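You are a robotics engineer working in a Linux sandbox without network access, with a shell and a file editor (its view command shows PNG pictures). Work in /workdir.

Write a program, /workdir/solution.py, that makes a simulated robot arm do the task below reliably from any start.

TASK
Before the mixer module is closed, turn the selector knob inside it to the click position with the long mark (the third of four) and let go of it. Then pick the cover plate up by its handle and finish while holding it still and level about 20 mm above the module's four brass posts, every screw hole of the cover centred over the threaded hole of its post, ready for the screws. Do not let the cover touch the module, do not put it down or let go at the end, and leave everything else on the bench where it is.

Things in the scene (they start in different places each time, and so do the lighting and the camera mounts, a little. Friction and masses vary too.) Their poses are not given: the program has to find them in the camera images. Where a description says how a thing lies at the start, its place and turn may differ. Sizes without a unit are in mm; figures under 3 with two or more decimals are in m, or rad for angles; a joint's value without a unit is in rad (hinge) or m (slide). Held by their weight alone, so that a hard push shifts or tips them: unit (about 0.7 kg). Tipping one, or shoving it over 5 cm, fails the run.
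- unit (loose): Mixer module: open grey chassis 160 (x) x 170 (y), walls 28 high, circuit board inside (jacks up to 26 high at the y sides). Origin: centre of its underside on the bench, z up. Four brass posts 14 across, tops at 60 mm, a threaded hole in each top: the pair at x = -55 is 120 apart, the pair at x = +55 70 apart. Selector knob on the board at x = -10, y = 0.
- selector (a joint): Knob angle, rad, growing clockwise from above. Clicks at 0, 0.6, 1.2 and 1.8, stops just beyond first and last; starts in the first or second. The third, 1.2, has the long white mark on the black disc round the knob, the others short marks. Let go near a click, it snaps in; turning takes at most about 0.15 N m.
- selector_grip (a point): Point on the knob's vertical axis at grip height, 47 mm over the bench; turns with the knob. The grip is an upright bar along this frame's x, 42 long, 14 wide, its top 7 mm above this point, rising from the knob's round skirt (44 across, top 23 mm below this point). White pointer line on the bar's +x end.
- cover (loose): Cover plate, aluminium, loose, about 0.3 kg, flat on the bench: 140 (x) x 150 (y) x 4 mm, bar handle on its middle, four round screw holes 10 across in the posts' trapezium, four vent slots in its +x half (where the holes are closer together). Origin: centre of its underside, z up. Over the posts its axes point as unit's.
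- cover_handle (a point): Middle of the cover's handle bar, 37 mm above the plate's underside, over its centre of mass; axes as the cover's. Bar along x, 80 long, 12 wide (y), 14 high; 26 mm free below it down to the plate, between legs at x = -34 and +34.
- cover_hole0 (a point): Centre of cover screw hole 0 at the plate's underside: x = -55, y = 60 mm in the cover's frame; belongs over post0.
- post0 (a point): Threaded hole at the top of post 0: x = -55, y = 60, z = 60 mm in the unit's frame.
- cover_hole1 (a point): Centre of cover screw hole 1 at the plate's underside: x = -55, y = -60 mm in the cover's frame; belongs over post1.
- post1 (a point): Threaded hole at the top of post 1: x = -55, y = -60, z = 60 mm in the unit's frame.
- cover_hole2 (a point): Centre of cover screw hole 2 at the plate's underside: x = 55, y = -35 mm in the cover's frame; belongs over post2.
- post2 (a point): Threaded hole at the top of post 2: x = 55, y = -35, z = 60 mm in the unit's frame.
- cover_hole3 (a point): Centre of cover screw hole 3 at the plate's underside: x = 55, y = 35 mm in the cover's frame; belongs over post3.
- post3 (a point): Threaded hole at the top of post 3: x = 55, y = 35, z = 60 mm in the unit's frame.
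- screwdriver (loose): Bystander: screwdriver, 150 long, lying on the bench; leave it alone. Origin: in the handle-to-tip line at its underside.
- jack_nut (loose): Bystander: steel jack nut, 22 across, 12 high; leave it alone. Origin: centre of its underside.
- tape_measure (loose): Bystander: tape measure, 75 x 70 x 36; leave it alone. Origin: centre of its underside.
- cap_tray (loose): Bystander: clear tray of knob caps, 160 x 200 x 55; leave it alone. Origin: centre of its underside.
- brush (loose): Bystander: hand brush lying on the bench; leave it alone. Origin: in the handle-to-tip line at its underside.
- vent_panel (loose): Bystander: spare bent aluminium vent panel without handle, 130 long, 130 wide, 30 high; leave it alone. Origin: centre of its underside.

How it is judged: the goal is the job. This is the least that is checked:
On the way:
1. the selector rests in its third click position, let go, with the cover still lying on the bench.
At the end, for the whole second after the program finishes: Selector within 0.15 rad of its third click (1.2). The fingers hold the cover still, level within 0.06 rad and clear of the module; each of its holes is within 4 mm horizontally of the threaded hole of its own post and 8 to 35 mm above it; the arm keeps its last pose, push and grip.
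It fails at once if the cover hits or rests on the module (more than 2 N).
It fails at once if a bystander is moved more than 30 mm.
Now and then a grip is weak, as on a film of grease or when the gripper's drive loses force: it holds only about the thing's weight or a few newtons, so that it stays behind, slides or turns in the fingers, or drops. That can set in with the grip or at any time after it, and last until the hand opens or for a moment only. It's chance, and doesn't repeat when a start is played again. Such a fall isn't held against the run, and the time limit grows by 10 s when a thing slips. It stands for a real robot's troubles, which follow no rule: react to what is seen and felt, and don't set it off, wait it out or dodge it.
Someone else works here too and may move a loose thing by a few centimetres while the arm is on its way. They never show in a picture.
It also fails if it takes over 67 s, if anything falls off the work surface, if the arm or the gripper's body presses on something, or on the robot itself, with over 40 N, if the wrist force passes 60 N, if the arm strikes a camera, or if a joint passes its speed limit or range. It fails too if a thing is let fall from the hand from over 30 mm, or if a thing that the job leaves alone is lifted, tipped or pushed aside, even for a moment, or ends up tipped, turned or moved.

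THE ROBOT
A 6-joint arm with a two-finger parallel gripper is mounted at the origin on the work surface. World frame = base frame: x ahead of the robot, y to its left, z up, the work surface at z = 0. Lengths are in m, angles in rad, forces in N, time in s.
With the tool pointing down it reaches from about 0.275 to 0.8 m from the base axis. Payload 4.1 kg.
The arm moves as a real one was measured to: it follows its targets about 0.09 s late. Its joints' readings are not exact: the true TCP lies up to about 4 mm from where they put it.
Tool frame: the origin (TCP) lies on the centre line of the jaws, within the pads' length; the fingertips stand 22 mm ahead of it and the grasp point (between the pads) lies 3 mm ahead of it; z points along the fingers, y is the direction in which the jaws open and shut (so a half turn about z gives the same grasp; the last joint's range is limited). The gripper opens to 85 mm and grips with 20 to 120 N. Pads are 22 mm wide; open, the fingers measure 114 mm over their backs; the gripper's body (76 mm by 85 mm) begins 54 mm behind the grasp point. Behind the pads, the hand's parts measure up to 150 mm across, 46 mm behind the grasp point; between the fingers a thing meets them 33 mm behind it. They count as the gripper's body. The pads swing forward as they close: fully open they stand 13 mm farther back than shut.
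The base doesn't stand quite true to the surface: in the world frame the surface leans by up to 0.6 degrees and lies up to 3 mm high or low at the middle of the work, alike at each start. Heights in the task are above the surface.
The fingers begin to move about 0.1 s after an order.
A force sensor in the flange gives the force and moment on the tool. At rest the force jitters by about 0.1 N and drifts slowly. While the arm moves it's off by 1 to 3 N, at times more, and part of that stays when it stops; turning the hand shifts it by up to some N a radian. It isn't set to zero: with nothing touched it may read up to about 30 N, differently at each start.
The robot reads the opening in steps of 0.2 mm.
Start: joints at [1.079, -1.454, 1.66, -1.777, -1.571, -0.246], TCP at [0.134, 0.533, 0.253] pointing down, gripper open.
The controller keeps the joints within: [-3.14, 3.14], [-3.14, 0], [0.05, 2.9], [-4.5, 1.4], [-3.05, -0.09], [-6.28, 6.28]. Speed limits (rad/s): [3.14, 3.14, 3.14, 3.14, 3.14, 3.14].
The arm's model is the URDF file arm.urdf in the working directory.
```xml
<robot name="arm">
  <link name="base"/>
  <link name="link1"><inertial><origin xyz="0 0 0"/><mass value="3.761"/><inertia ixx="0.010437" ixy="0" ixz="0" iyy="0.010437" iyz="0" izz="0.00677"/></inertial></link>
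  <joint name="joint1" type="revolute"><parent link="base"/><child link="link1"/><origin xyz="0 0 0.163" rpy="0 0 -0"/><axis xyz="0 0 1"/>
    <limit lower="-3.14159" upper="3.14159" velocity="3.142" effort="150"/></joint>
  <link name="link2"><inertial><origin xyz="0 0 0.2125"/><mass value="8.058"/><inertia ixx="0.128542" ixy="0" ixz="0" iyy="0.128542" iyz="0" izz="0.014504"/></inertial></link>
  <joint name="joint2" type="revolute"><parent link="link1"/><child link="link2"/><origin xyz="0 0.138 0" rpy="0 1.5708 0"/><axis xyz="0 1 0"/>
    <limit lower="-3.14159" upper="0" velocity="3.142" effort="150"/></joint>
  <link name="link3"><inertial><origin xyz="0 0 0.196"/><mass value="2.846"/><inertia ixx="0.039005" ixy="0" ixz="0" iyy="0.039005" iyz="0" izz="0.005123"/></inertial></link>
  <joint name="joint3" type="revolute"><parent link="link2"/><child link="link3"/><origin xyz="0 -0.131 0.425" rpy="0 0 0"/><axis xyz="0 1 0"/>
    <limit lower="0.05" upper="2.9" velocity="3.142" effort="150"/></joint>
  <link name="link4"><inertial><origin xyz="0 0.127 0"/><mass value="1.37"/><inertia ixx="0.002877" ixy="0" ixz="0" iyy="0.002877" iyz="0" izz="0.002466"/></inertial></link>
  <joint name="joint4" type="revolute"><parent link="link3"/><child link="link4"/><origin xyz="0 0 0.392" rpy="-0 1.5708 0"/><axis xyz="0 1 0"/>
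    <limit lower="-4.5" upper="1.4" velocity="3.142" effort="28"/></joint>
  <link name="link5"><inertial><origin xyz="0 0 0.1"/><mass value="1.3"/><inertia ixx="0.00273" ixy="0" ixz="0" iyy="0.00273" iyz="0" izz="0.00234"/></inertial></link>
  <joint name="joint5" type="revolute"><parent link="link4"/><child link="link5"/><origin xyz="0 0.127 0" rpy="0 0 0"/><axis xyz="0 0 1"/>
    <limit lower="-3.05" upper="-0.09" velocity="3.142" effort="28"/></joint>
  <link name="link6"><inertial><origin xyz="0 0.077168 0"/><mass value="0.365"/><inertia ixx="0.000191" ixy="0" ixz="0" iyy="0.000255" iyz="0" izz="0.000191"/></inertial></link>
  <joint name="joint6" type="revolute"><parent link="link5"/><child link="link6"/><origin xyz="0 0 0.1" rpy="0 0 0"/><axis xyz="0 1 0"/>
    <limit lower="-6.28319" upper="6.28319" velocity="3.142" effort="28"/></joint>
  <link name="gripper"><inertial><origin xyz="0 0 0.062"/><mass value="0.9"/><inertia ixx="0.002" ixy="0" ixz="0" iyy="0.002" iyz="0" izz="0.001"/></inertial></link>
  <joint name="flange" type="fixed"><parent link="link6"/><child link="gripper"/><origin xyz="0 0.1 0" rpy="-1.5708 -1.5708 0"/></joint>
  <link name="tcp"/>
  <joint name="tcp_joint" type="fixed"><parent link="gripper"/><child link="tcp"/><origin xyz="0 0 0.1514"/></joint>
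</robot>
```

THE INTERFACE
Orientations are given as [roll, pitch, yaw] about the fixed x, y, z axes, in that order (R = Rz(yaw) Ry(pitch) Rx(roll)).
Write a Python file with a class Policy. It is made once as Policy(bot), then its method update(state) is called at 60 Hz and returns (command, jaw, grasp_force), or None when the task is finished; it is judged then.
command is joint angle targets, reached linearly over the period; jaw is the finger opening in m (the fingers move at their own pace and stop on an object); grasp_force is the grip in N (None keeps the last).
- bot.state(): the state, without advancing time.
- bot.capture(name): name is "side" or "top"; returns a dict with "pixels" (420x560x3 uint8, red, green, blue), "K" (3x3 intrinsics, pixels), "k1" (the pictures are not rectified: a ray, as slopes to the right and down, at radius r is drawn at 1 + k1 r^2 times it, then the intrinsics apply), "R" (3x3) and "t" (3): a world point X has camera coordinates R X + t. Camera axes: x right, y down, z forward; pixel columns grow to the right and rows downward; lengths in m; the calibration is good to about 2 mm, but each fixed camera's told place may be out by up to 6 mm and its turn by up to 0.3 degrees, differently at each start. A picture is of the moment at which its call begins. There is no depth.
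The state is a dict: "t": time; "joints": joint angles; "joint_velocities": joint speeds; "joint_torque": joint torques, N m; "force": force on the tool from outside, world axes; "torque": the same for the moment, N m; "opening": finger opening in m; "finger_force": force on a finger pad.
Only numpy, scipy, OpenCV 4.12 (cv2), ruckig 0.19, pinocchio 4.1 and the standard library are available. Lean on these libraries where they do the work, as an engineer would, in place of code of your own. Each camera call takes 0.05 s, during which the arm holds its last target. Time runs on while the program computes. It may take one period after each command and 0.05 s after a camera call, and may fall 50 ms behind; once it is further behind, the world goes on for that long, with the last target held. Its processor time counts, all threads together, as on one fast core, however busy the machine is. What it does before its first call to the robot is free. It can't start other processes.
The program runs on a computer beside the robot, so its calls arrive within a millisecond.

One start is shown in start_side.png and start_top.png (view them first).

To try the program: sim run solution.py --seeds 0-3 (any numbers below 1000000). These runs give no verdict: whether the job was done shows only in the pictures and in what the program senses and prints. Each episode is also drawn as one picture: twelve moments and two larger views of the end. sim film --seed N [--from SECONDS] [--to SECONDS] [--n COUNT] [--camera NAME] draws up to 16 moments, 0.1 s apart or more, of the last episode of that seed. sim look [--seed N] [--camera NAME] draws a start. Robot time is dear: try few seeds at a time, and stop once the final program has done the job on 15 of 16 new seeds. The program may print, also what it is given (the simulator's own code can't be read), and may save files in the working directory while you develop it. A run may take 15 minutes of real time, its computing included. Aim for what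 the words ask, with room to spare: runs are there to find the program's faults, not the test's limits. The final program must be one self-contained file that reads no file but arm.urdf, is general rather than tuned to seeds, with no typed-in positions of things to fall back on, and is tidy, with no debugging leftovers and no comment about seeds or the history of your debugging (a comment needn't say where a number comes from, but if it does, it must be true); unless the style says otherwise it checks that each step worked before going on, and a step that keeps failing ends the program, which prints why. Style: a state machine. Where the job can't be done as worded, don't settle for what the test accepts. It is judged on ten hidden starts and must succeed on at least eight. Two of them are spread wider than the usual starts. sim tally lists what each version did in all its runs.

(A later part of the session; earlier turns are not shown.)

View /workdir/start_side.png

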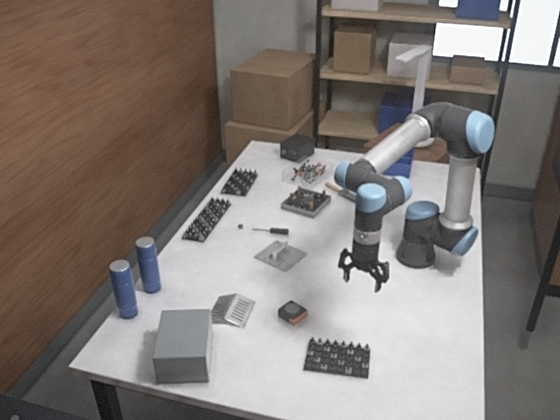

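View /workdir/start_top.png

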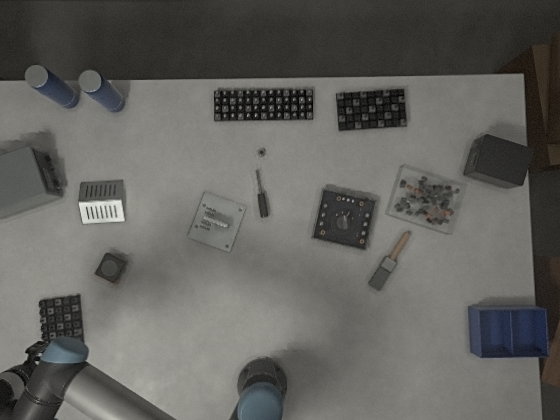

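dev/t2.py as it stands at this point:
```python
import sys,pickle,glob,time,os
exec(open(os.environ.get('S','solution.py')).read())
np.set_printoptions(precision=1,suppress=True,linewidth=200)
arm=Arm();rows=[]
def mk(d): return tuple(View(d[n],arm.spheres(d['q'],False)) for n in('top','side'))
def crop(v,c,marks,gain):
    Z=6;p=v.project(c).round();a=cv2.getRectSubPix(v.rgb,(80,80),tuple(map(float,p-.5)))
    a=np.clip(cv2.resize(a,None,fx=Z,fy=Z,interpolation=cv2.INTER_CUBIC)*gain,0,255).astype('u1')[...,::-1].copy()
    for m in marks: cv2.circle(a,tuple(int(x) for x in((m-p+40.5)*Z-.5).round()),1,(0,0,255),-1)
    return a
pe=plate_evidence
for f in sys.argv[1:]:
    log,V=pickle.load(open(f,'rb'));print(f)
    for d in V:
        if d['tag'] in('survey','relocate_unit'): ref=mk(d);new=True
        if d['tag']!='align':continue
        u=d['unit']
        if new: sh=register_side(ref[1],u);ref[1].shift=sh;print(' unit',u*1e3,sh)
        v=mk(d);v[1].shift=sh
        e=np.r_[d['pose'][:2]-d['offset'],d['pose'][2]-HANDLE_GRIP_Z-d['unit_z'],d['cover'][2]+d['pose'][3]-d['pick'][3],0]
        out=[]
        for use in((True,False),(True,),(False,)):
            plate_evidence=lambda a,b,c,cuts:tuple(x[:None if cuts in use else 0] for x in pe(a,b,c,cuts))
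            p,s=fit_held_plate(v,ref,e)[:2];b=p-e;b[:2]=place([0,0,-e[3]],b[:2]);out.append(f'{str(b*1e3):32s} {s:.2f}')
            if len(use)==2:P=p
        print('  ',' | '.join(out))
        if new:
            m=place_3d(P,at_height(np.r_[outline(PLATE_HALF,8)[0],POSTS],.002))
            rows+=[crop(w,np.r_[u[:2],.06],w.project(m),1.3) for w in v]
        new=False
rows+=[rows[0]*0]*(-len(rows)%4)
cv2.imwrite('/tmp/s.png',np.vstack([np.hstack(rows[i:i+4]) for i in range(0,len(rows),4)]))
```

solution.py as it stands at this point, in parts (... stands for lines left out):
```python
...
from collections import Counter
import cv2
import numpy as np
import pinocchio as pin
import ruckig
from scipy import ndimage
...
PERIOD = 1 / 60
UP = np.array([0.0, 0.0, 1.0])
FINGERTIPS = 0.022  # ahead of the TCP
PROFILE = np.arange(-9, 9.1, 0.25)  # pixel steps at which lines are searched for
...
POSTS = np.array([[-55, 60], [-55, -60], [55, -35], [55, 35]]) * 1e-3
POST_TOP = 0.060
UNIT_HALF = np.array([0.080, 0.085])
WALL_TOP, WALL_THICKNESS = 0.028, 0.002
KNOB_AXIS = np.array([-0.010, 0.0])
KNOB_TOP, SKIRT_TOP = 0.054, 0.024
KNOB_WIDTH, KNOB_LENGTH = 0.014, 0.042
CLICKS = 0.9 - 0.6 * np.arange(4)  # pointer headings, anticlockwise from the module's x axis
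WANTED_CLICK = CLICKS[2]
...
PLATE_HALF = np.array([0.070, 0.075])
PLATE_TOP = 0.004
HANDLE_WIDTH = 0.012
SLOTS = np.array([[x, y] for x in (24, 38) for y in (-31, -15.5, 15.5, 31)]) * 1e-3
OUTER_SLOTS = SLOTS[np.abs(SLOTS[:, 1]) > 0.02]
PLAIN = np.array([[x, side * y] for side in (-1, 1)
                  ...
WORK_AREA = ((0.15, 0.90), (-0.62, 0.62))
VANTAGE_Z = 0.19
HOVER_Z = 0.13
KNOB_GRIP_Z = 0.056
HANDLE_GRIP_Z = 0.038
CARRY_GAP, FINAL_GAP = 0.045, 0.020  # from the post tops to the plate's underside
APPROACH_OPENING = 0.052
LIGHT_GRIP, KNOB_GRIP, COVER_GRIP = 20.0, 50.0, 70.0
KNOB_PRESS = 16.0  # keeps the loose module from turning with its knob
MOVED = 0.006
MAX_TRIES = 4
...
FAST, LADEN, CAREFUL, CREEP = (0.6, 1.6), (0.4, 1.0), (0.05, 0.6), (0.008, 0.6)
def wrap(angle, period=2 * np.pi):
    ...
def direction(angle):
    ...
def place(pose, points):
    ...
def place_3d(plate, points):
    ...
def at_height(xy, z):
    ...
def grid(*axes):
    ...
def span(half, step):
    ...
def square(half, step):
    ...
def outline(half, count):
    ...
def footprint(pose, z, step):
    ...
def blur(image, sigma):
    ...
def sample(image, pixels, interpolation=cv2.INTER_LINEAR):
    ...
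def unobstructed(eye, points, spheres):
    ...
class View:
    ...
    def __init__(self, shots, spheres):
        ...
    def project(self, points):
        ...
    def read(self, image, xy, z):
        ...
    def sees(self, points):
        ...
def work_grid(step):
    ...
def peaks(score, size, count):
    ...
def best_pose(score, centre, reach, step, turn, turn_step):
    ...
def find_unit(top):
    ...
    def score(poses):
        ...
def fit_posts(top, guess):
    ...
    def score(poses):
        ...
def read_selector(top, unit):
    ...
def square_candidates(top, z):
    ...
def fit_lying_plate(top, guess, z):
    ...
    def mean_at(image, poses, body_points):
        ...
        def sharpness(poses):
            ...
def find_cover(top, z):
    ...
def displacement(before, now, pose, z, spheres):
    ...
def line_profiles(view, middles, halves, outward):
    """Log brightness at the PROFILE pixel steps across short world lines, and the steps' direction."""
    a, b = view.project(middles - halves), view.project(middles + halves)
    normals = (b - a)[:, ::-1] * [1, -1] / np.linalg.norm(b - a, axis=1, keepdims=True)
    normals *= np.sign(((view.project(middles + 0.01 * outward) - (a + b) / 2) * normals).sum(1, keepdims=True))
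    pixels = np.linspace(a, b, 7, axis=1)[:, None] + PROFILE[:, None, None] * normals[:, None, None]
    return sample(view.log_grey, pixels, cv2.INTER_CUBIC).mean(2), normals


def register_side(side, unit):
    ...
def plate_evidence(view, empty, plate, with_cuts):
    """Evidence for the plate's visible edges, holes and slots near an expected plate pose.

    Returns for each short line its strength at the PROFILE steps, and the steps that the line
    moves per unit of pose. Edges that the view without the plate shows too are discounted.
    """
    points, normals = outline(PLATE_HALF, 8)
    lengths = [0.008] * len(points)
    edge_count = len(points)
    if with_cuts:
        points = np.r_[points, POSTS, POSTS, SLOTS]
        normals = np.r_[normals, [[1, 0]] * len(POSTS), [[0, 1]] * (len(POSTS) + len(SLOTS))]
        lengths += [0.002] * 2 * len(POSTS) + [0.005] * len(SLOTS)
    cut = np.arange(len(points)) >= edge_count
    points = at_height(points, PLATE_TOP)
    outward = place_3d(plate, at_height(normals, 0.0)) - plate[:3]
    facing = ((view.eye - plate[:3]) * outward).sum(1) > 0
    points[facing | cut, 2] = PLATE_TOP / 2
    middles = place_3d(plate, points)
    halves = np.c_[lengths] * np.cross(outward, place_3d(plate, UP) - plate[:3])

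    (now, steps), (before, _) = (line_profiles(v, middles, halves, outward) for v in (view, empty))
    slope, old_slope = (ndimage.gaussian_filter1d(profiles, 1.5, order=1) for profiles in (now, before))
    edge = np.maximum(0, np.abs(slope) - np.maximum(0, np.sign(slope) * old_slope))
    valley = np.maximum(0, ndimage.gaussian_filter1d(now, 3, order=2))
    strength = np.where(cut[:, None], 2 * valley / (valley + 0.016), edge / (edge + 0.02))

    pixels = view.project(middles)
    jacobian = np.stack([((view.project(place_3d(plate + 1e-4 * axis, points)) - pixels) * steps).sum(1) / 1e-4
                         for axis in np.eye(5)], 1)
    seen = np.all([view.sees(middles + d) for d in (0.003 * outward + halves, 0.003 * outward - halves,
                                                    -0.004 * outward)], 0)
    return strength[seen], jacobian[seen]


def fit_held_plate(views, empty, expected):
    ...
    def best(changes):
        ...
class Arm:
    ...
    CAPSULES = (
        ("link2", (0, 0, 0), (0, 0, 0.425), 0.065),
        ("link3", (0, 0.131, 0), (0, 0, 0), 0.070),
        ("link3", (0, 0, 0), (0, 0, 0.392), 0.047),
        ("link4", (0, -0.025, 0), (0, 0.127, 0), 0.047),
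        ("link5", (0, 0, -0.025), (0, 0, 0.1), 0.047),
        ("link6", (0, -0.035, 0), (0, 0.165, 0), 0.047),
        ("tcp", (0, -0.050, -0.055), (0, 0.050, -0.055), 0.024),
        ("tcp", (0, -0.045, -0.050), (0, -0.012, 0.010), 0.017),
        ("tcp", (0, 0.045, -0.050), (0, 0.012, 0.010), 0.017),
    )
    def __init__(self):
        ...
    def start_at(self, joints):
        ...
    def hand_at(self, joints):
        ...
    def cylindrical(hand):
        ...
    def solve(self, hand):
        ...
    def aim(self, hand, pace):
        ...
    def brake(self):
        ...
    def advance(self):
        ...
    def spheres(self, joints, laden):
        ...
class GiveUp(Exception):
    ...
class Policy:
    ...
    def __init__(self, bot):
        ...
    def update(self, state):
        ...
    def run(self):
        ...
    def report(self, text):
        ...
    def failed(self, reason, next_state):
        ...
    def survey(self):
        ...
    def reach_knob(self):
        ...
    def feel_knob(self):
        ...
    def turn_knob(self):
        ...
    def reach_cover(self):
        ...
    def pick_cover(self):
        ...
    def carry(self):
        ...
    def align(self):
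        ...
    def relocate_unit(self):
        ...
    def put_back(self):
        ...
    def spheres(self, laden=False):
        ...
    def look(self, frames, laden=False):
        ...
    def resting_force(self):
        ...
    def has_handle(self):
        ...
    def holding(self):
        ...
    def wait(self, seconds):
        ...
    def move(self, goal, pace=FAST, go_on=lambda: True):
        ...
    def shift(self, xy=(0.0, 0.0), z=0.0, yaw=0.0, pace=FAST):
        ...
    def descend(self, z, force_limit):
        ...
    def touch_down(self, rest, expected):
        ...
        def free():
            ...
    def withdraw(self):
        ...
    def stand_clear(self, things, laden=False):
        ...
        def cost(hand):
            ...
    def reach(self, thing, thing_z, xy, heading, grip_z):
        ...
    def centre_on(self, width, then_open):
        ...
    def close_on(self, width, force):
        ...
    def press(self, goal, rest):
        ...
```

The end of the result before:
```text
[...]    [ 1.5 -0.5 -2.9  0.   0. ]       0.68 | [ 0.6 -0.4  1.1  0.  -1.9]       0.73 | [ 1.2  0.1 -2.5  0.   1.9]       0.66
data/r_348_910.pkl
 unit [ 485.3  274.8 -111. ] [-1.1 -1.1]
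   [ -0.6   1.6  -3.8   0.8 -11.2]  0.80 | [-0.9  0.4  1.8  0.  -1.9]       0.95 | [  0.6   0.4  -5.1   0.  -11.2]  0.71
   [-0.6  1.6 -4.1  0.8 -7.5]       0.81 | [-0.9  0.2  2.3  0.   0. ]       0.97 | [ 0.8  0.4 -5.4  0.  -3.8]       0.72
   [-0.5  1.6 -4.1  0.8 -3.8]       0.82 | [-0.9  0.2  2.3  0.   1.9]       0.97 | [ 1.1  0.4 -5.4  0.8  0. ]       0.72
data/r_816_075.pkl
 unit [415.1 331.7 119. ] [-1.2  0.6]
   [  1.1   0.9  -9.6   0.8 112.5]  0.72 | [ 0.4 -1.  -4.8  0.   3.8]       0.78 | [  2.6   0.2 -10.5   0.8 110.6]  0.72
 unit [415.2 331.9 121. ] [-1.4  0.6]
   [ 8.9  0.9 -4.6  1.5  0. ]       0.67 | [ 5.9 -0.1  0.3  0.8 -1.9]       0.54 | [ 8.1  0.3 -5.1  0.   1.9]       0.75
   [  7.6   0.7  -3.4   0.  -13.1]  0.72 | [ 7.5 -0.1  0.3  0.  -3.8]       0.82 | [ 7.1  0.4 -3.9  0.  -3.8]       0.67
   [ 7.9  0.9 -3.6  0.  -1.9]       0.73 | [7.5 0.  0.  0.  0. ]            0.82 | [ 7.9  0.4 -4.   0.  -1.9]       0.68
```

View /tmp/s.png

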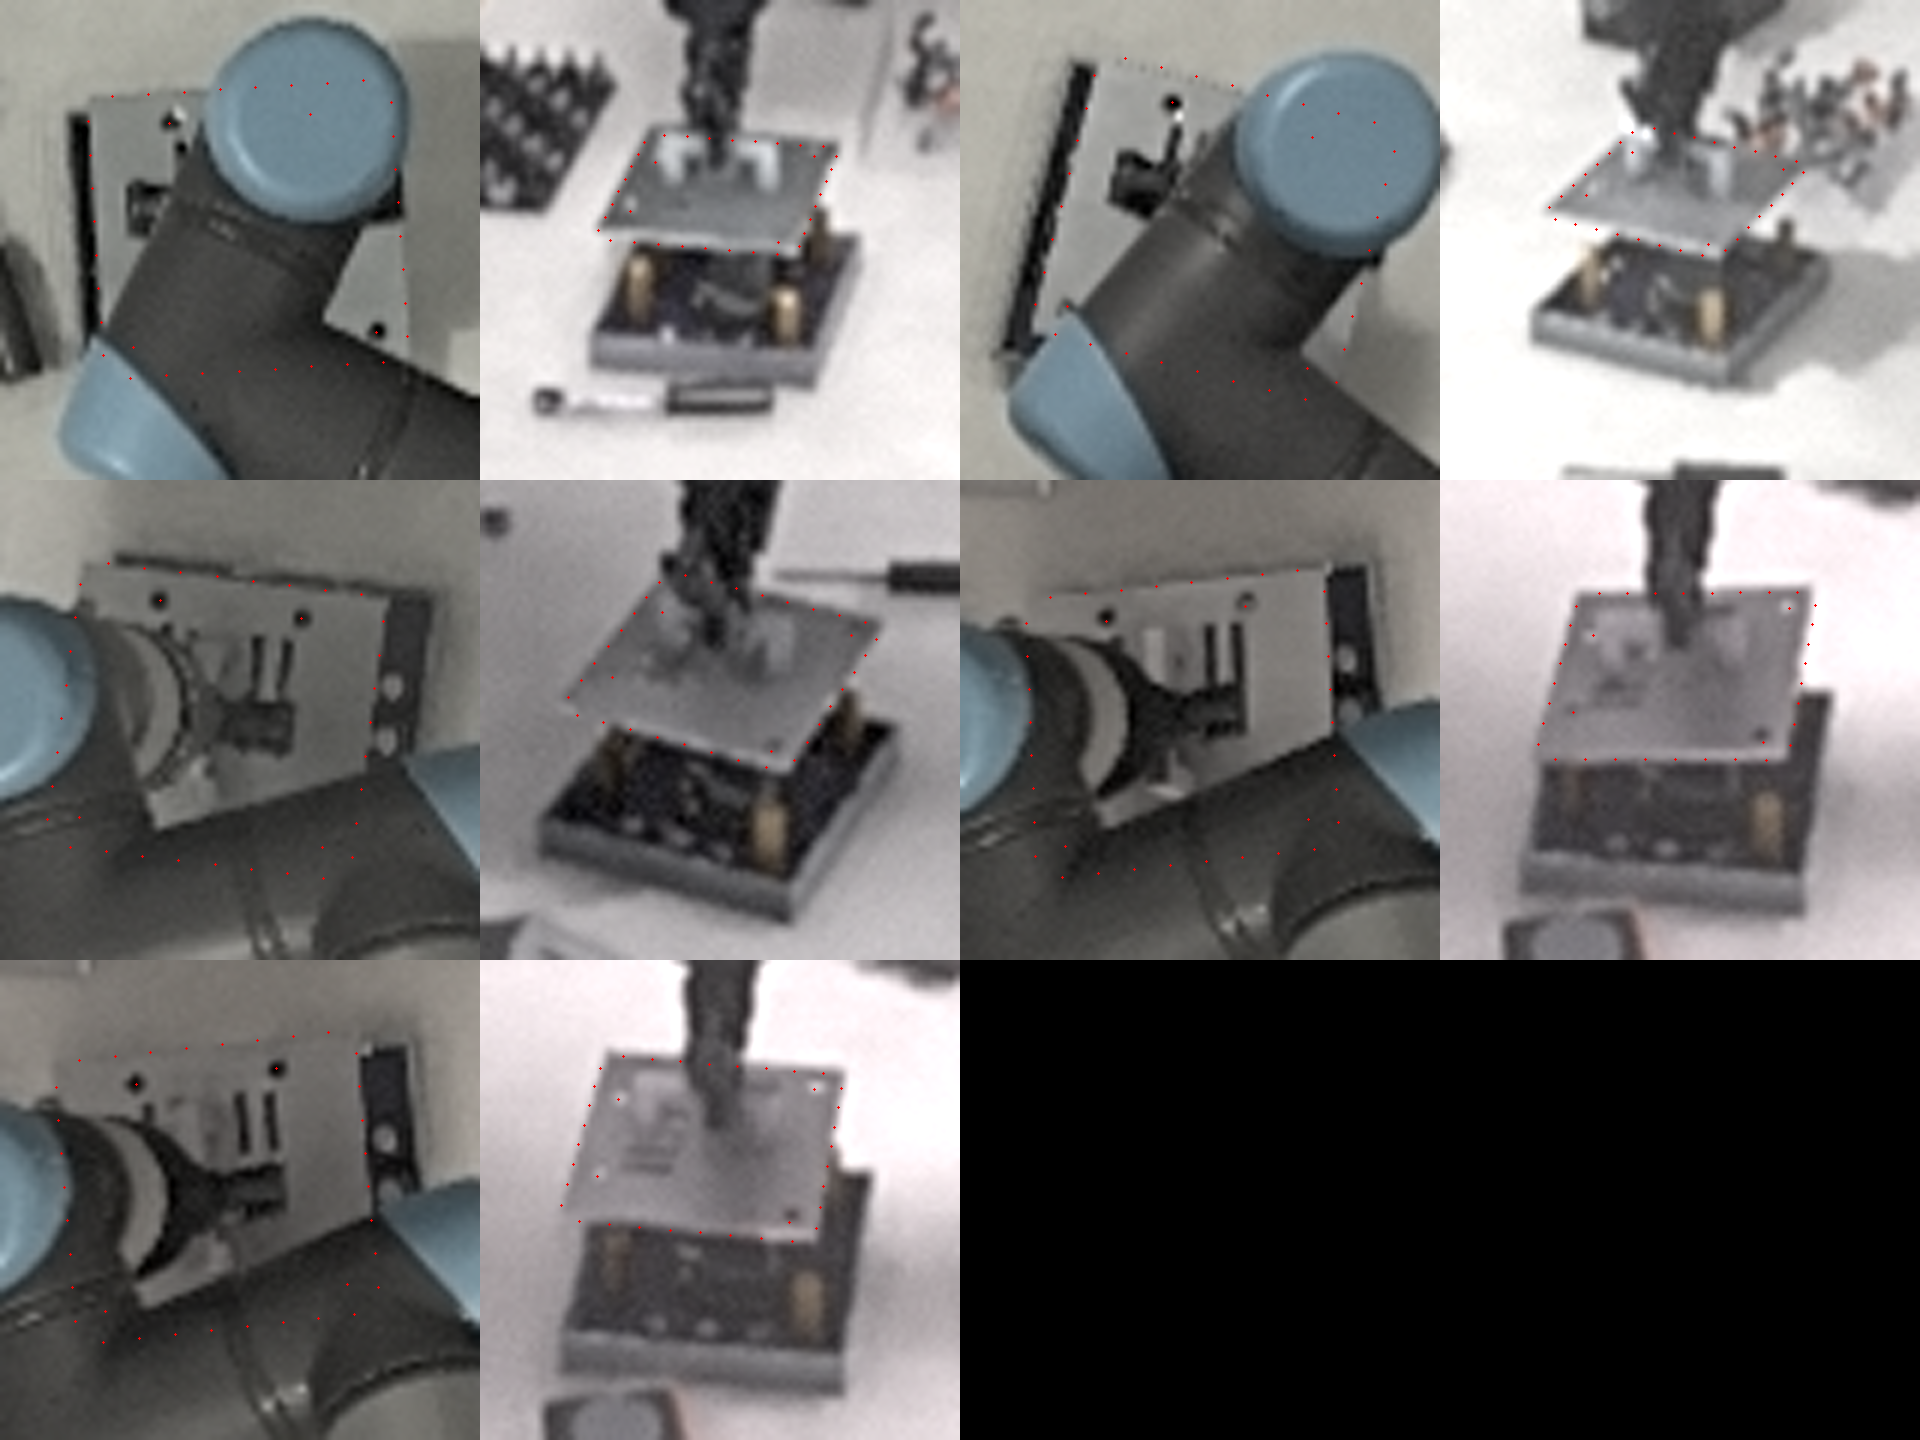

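```bash
cd /workdir; python3 - <<'E'
s=open('dev/t2.py').read()
s=s.replace("        u=d['unit']\n","        u=d['unit']\n        if 'unit_z' not in d: d['unit_z']=.0093*(u[1]-d['cover'][1])\n")
s=s.replace("if new:\n            m=","k=0 if new else k+1\n        if k==int(os.environ.get('K',0)):\n            m=")
open('dev/t2.py','w').write(s)
s=open('solution.py').read()
for g in (1,2.2):
    t=s.replace("    return sample(view.log_grey, pixels, cv2.INTER_CUBIC).mean(2), normals",f"    return sample((view.grey+10)**{g}, pixels, cv2.INTER_CUBIC).mean(2), normals")
    t=t.replace("(ndimage.gaussian_filter1d(profiles, 1.5, order=1) for",f"(ndimage.gaussian_filter1d(profiles, 1.5, order=1) / ndimage.gaussian_filter1d(profiles, 12) / {g} for")
    t=t.replace("ndimage.gaussian_filter1d(now, 3, order=2))",f"ndimage.gaussian_filter1d(now, 3, order=2) / ndimage.gaussian_filter1d(now, 12) / {g})")
    open(f'/tmp/g{g}.py','w').write(t)
E
for g in 2.2 1; do echo == $g; K=1 S=/tmp/g$g.py python3 dev/t2.py data/r_* data/old/*; done
```

View /tmp/s.png

```text
== 2.2
data/r_149_798.pkl
 unit [ 600.2 -150.2   47. ] [-1.   1.2]
   [  2.6  -0.   -3.    0.  -11.2]  0.70 | [ 2.1  0.   0.1  0.  -1.9]       0.70 | [  2.6   0.3  -2.9   0.  -11.2]  0.70
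   [  1.6   0.2  -1.9   0.  -16.9]  0.67 | [-2.   0.1 -1.5  0.   0. ]       0.61 | [  1.6   0.1  -2.    0.  -16.9]  0.70
   [  1.5   0.3  -2.1   0.8 -24.4]  0.66 | [-2.2  0.  -1.1  0.   0. ]       0.61 | [  1.5   0.3  -2.1   0.8 -24.4]  0.69
data/r_192_638.pkl
 unit [ 543.8 -263.1 -227. ] [-1.9  0.8]
   [  2.   -0.9  -3.4   0.  -11.2]  0.67 | [ 1.5 -0.7 -0.3  0.  -1.9]       0.67 | [ 0.7  0.3 -2.4  0.  -3.8]       0.67
   [-1.1 -0.1 -1.3  0.8 11.2]       0.66 | [-2.  -0.1 -1.   0.8  3.8]       0.67 | [ 0.9  0.2 -1.1  0.   0. ]       0.68
   [ 1.5 -0.7 -1.8  0.   0. ]       0.64 | [-3.  -0.7  0.   0.   0. ]       0.63 | [ 1.   0.3 -1.1  0.   0. ]       0.67
data/r_348_910.pkl
 unit [ 485.3  274.8 -111. ] [-1.1 -0.7]
   [ -0.9   0.8  -0.6   0.  -22.5]  0.74 | [-1.6  0.2  1.8  0.8 -3.8]       0.83 | [ -0.1   0.1  -1.5   0.  -28.1]  0.71
   [ -0.7   1.   -1.5   0.  -11.2]  0.76 | [-1.6  0.2  2.3  0.   1.9]       0.86 | [ 0.6  0.3 -2.6  0.  -9.4]       0.70
   [-0.6  1.  -1.4  0.8  0. ]       0.76 | [-1.6  0.2  2.   0.   0. ]       0.86 | [ 1.5  0.2 -2.9  0.  -3.8]       0.71
data/r_816_075.pkl
 unit [415.1 331.7 119. ] [-1.1  0.7]
   [  1.5   0.6  -8.7   0.8 118.1]  0.70 | [-0.2 -1.  -4.8  0.   5.6]       0.72 | [  2.7   0.3  -9.4   0.8 106.9]  0.72
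 unit [415.2 331.9 121. ] [-1.1  0.7]
   [ 9.5  0.8 -3.5  0.  -1.9]       0.64 | [5.3 0.  0.  0.  0. ]            0.49 | [ 8.9  0.3 -4.   0.   0. ]       0.72
   [ 8.1  0.5 -2.1  0.  -7.5]       0.68 | [ 7.5 -0.   0.   0.   0. ]       0.76 | [ 8.4  0.2 -2.4  0.  -7.5]       0.64
   [ 8.4  0.6 -2.8  0.  -1.9]       0.69 | [ 6.7 -0.1  0.5  0.   0. ]       0.75 | [ 8.8  0.4 -3.   0.  -1.9]       0.66
data/old/r_027_242.pkl
 unit [ 548.5  162.5 -350. ] [-1.8  0.8]
   [ -3.5   0.3  -2.3   0.7 -11.2]  0.77 | [-3.  0.  0.  0.  0.]            0.85 | [ -3.3  -0.   -2.5   0.  -11.2]  0.72
   [-2.9  0.9 -1.4  0.   7.5]       0.76 | [-3.1  0.5  1.3  0.  -1.9]       0.88 | [-1.6  0.1 -2.4  0.   0. ]       0.69
   [-1.6 -0.2 -1.9  0.  20.6]       0.75 | [-1.4  0.   0.   0.   0. ]       0.83 | [-1.5 -0.4 -1.8  0.  20.6]       0.71
data/old/r_097_659.pkl
 unit [ 603.4 -209.9  360. ] [ 0.4 -0.5]
   [ 1.1 -0.6 -5.5  1.5 11.2]       0.71 | [-0.6 -0.1 -0.8  0.   1.9]       0.68 | [ 1.9  0.1 -2.5  0.   1.9]       0.73
   [-0.3 -0.5 -2.8  0.7  1.9]       0.70 | [-0.7 -0.1 -0.3  0.  -1.9]       0.75 | [-0.1  0.1 -2.4  0.   1.9]       0.67
   [ 2.6  0.3 -2.6  0.   0. ]       0.74 | [ 3.   0.1 -0.5  0.   3.8]       0.77 | [ 2.6  0.  -2.5  0.   0. ]       0.73
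data/old/r_324_006.pkl
 unit [ 594.7  175.7 -105. ] [ 0.3 -1.7]
   [ 0.4  1.  -1.5 -0.8 11.2]       0.75 | [-1.   0.4  1.6  0.  -1.9]       0.82 | [ 2.3  0.2 -2.6  0.   7.5]       0.73
   [-0.1  0.8 -2.3  0.   9.4]       0.77 | [-0.9  0.1  0.3  0.   0. ]       0.86 | [ 1.4  0.2 -2.9  0.   7.5]       0.73
   [ 0.9 -0.4 -2.   0.   0. ]       0.77 | [ 1.5  0.  -0.1  0.  -1.9]       0.85 | [-0.4 -0.1 -2.4  0.   3.8]       0.74
data/old/r_362_680.pkl
 unit [520.6 307.7 167. ] [2.8 1.5]
   [ 3.4  0.6 -2.6  0.   0. ]       0.67 | [ 1.5 -0.   0.   0.   0. ]       0.80 | [ 4.6  0.3 -3.   0.   0. ]       0.63
   [ 4.3  0.6 -2.8  0.   0. ]       0.68 | [ 2.2 -0.   0.   0.   0. ]       0.82 | [ 4.8  0.3 -3.   0.   1.9]       0.63
   [  3.5  -0.5  -3.3   1.5 -11.2]  0.67 | [3.8 0.  0.  0.  0. ]            0.89 | [  3.4  -0.1  -3.6   0.8 -11.2]  0.58
== 1
data/r_149_798.pkl
 unit [ 600.2 -150.2   47. ] [-1.1  1.2]
   [  2.6  -0.1  -3.3   0.  -13.1]  0.71 | [ 1.9  0.   0.1  0.  -1.9]       0.72 | [  2.4   0.1  -3.1   0.  -13.1]  0.71
   [ 1.9  0.2 -4.1  0.8  9.4]       0.69 | [-2.   0.3 -1.5  0.   0. ]       0.64 | [ 1.9  0.2 -4.1  0.8  9.4]       0.72
   [  1.5   0.3  -2.3   0.  -24.4]  0.68 | [-2.1  0.1 -1.   0.   0. ]       0.63 | [  1.5   0.1  -2.3   0.8 -24.4]  0.70
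data/r_192_638.pkl
 unit [ 543.8 -263.1 -227. ] [-1.7  0.6]
   [ 2.3 -0.3 -4.5  0.  -7.5]       0.69 | [ 1.5 -0.  -0.1  0.   0. ]       0.76 | [ 2.   0.3 -4.3  0.  -7.5]       0.65
   [-1.   0.4 -2.3  0.8  7.5]       0.69 | [-2.   0.  -0.9  0.8  3.8]       0.80 | [ 1.8  0.3 -2.4  0.   0. ]       0.67
   [ 1.9 -0.3 -2.8  0.   1.9]       0.67 | [-3.  -0.4  0.1  0.   1.9]       0.71 | [ 1.8  0.1 -2.5  0.   1.9]       0.67
data/r_348_910.pkl
 unit [ 485.3  274.8 -111. ] [-1.2 -0.9]
   [ -1.    1.   -1.8   0.  -26.2]  0.78 | [-1.5  0.4  1.8  0.   0. ]       0.90 | [ 0.2  0.3 -3.9  0.  -7.5]       0.71
   [ -0.7   1.3  -2.8   0.8 -11.2]  0.79 | [-1.5  0.2  2.3  0.   1.9]       0.92 | [ 0.3  0.3 -4.1  0.  -5.6]       0.72
   [-0.6  1.3 -2.4  0.8 -1.9]       0.80 | [-1.5  0.2  2.3  0.   3.8]       0.92 | [ 1.   0.4 -4.1  0.   0. ]       0.73
data/r_816_075.pkl
 unit [415.1 331.7 119. ] [-1.1  0.6]
   [  1.6   0.9  -9.5   0.8 114.4]  0.72 | [ 0.2 -1.  -4.6  0.   5.6]       0.75 | [  2.9   0.4 -10.    0.8 108.7]  0.73
 unit [415.2 331.9 121. ] [-1.2  0.7]
   [ 9.3  0.9 -3.6  0.   0. ]       0.67 | [ 5.9 -0.   0.   0.   0. ]       0.52 | [ 8.8  0.2 -4.1  0.   1.9]       0.74
   [ 7.8  0.6 -2.6  0.  -3.8]       0.71 | [ 7.5 -0.   0.   0.   0. ]       0.79 | [ 7.9  0.4 -3.   0.  -3.8]       0.66
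   [ 7.9  0.7 -3.3  0.  -1.9]       0.71 | [ 6.9 -0.   0.   0.   0. ]       0.79 | [ 8.6  0.4 -3.6  0.  -7.5]       0.68
data/old/r_027_242.pkl
 unit [ 548.5  162.5 -350. ] [-2.   0.7]
   [ -3.5   0.4  -3.    0.  -18.8]  0.80 | [-3.  0.  0.  0.  0.]            0.94 | [ -4.   -0.   -2.9   0.  -13.1]  0.72
   [-2.9  0.4 -2.3  0.   1.9]       0.78 | [-2.3 -0.   0.   0.   0. ]       0.95 | [-2.7  0.  -2.5  0.7  0. ]       0.69
   [-1.6 -0.1 -2.9  0.8 18.8]       0.77 | [-1.5  0.   0.   0.   0. ]       0.89 | [-0.7 -0.2 -2.4  0.  20.6]       0.71
data/old/r_097_659.pkl
 unit [ 603.4 -209.9  360. ] [ 0.4 -0.8]
   [ 1.1 -0.6 -7.3  0.7 11.2]       0.74 | [-0.5 -0.1 -1.4  0.   5.6]       0.74 | [ 2.  -0.  -6.8  0.7  9.4]       0.74
   [ 0.6 -0.5 -5.5  0.7 15. ]       0.73 | [ 0.   0.  -0.4  0.7  3.8]       0.82 | [ 1.4  0.2 -4.1  0.   9.4]       0.68
   [ 2.4  0.1 -4.8  0.8  7.5]       0.77 | [ 2.1 -0.1 -1.3  0.   1.9]       0.83 | [ 2.4 -0.3 -4.6  0.8  5.6]       0.74
data/old/r_324_006.pkl
 unit [ 594.7  175.7 -105. ] [ 0.3 -1.9]
   [ 0.5  1.1 -2.8  0.   3.8]       0.78 | [0.  0.5 0.  0.  0. ]            0.88 | [ 2.3  0.2 -4.1  0.   5.6]       0.75
   [ 0.5  0.6 -3.4  0.   9.4]       0.81 | [-0.9  0.   1.   0.   0. ]       0.96 | [ 1.1  0.3 -4.1  0.   5.6]       0.75
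   [ 0.4 -0.4 -3.3  0.   1.9]       0.80 | [ 1.5  0.  -0.1  0.   0. ]       0.92 | [-0.4 -0.2 -4.   0.   3.8]       0.76
data/old/r_362_680.pkl
 unit [520.6 307.7 167. ] [2.7 1.5]
   [ 3.4  0.6 -2.8  0.8  0. ]       0.70 | [ 2.1 -0.1  0.3  0.8 -3.8]       0.85 | [ 4.5  0.4 -3.6  0.  -3.8]       0.64
   [ 3.6  0.7 -3.   0.8  5.6]       0.72 | [3. 0. 0. 0. 0.]                 0.88 | [ 4.6  0.4 -3.4  0.   7.5]       0.65
   [ 3.8 -0.4 -3.9  1.5 -9.4]       0.70 | [ 3.   0.  -0.1  0.   0. ]       0.95 | [  3.9  -0.1  -4.    0.8 -13.1]  0.60
```

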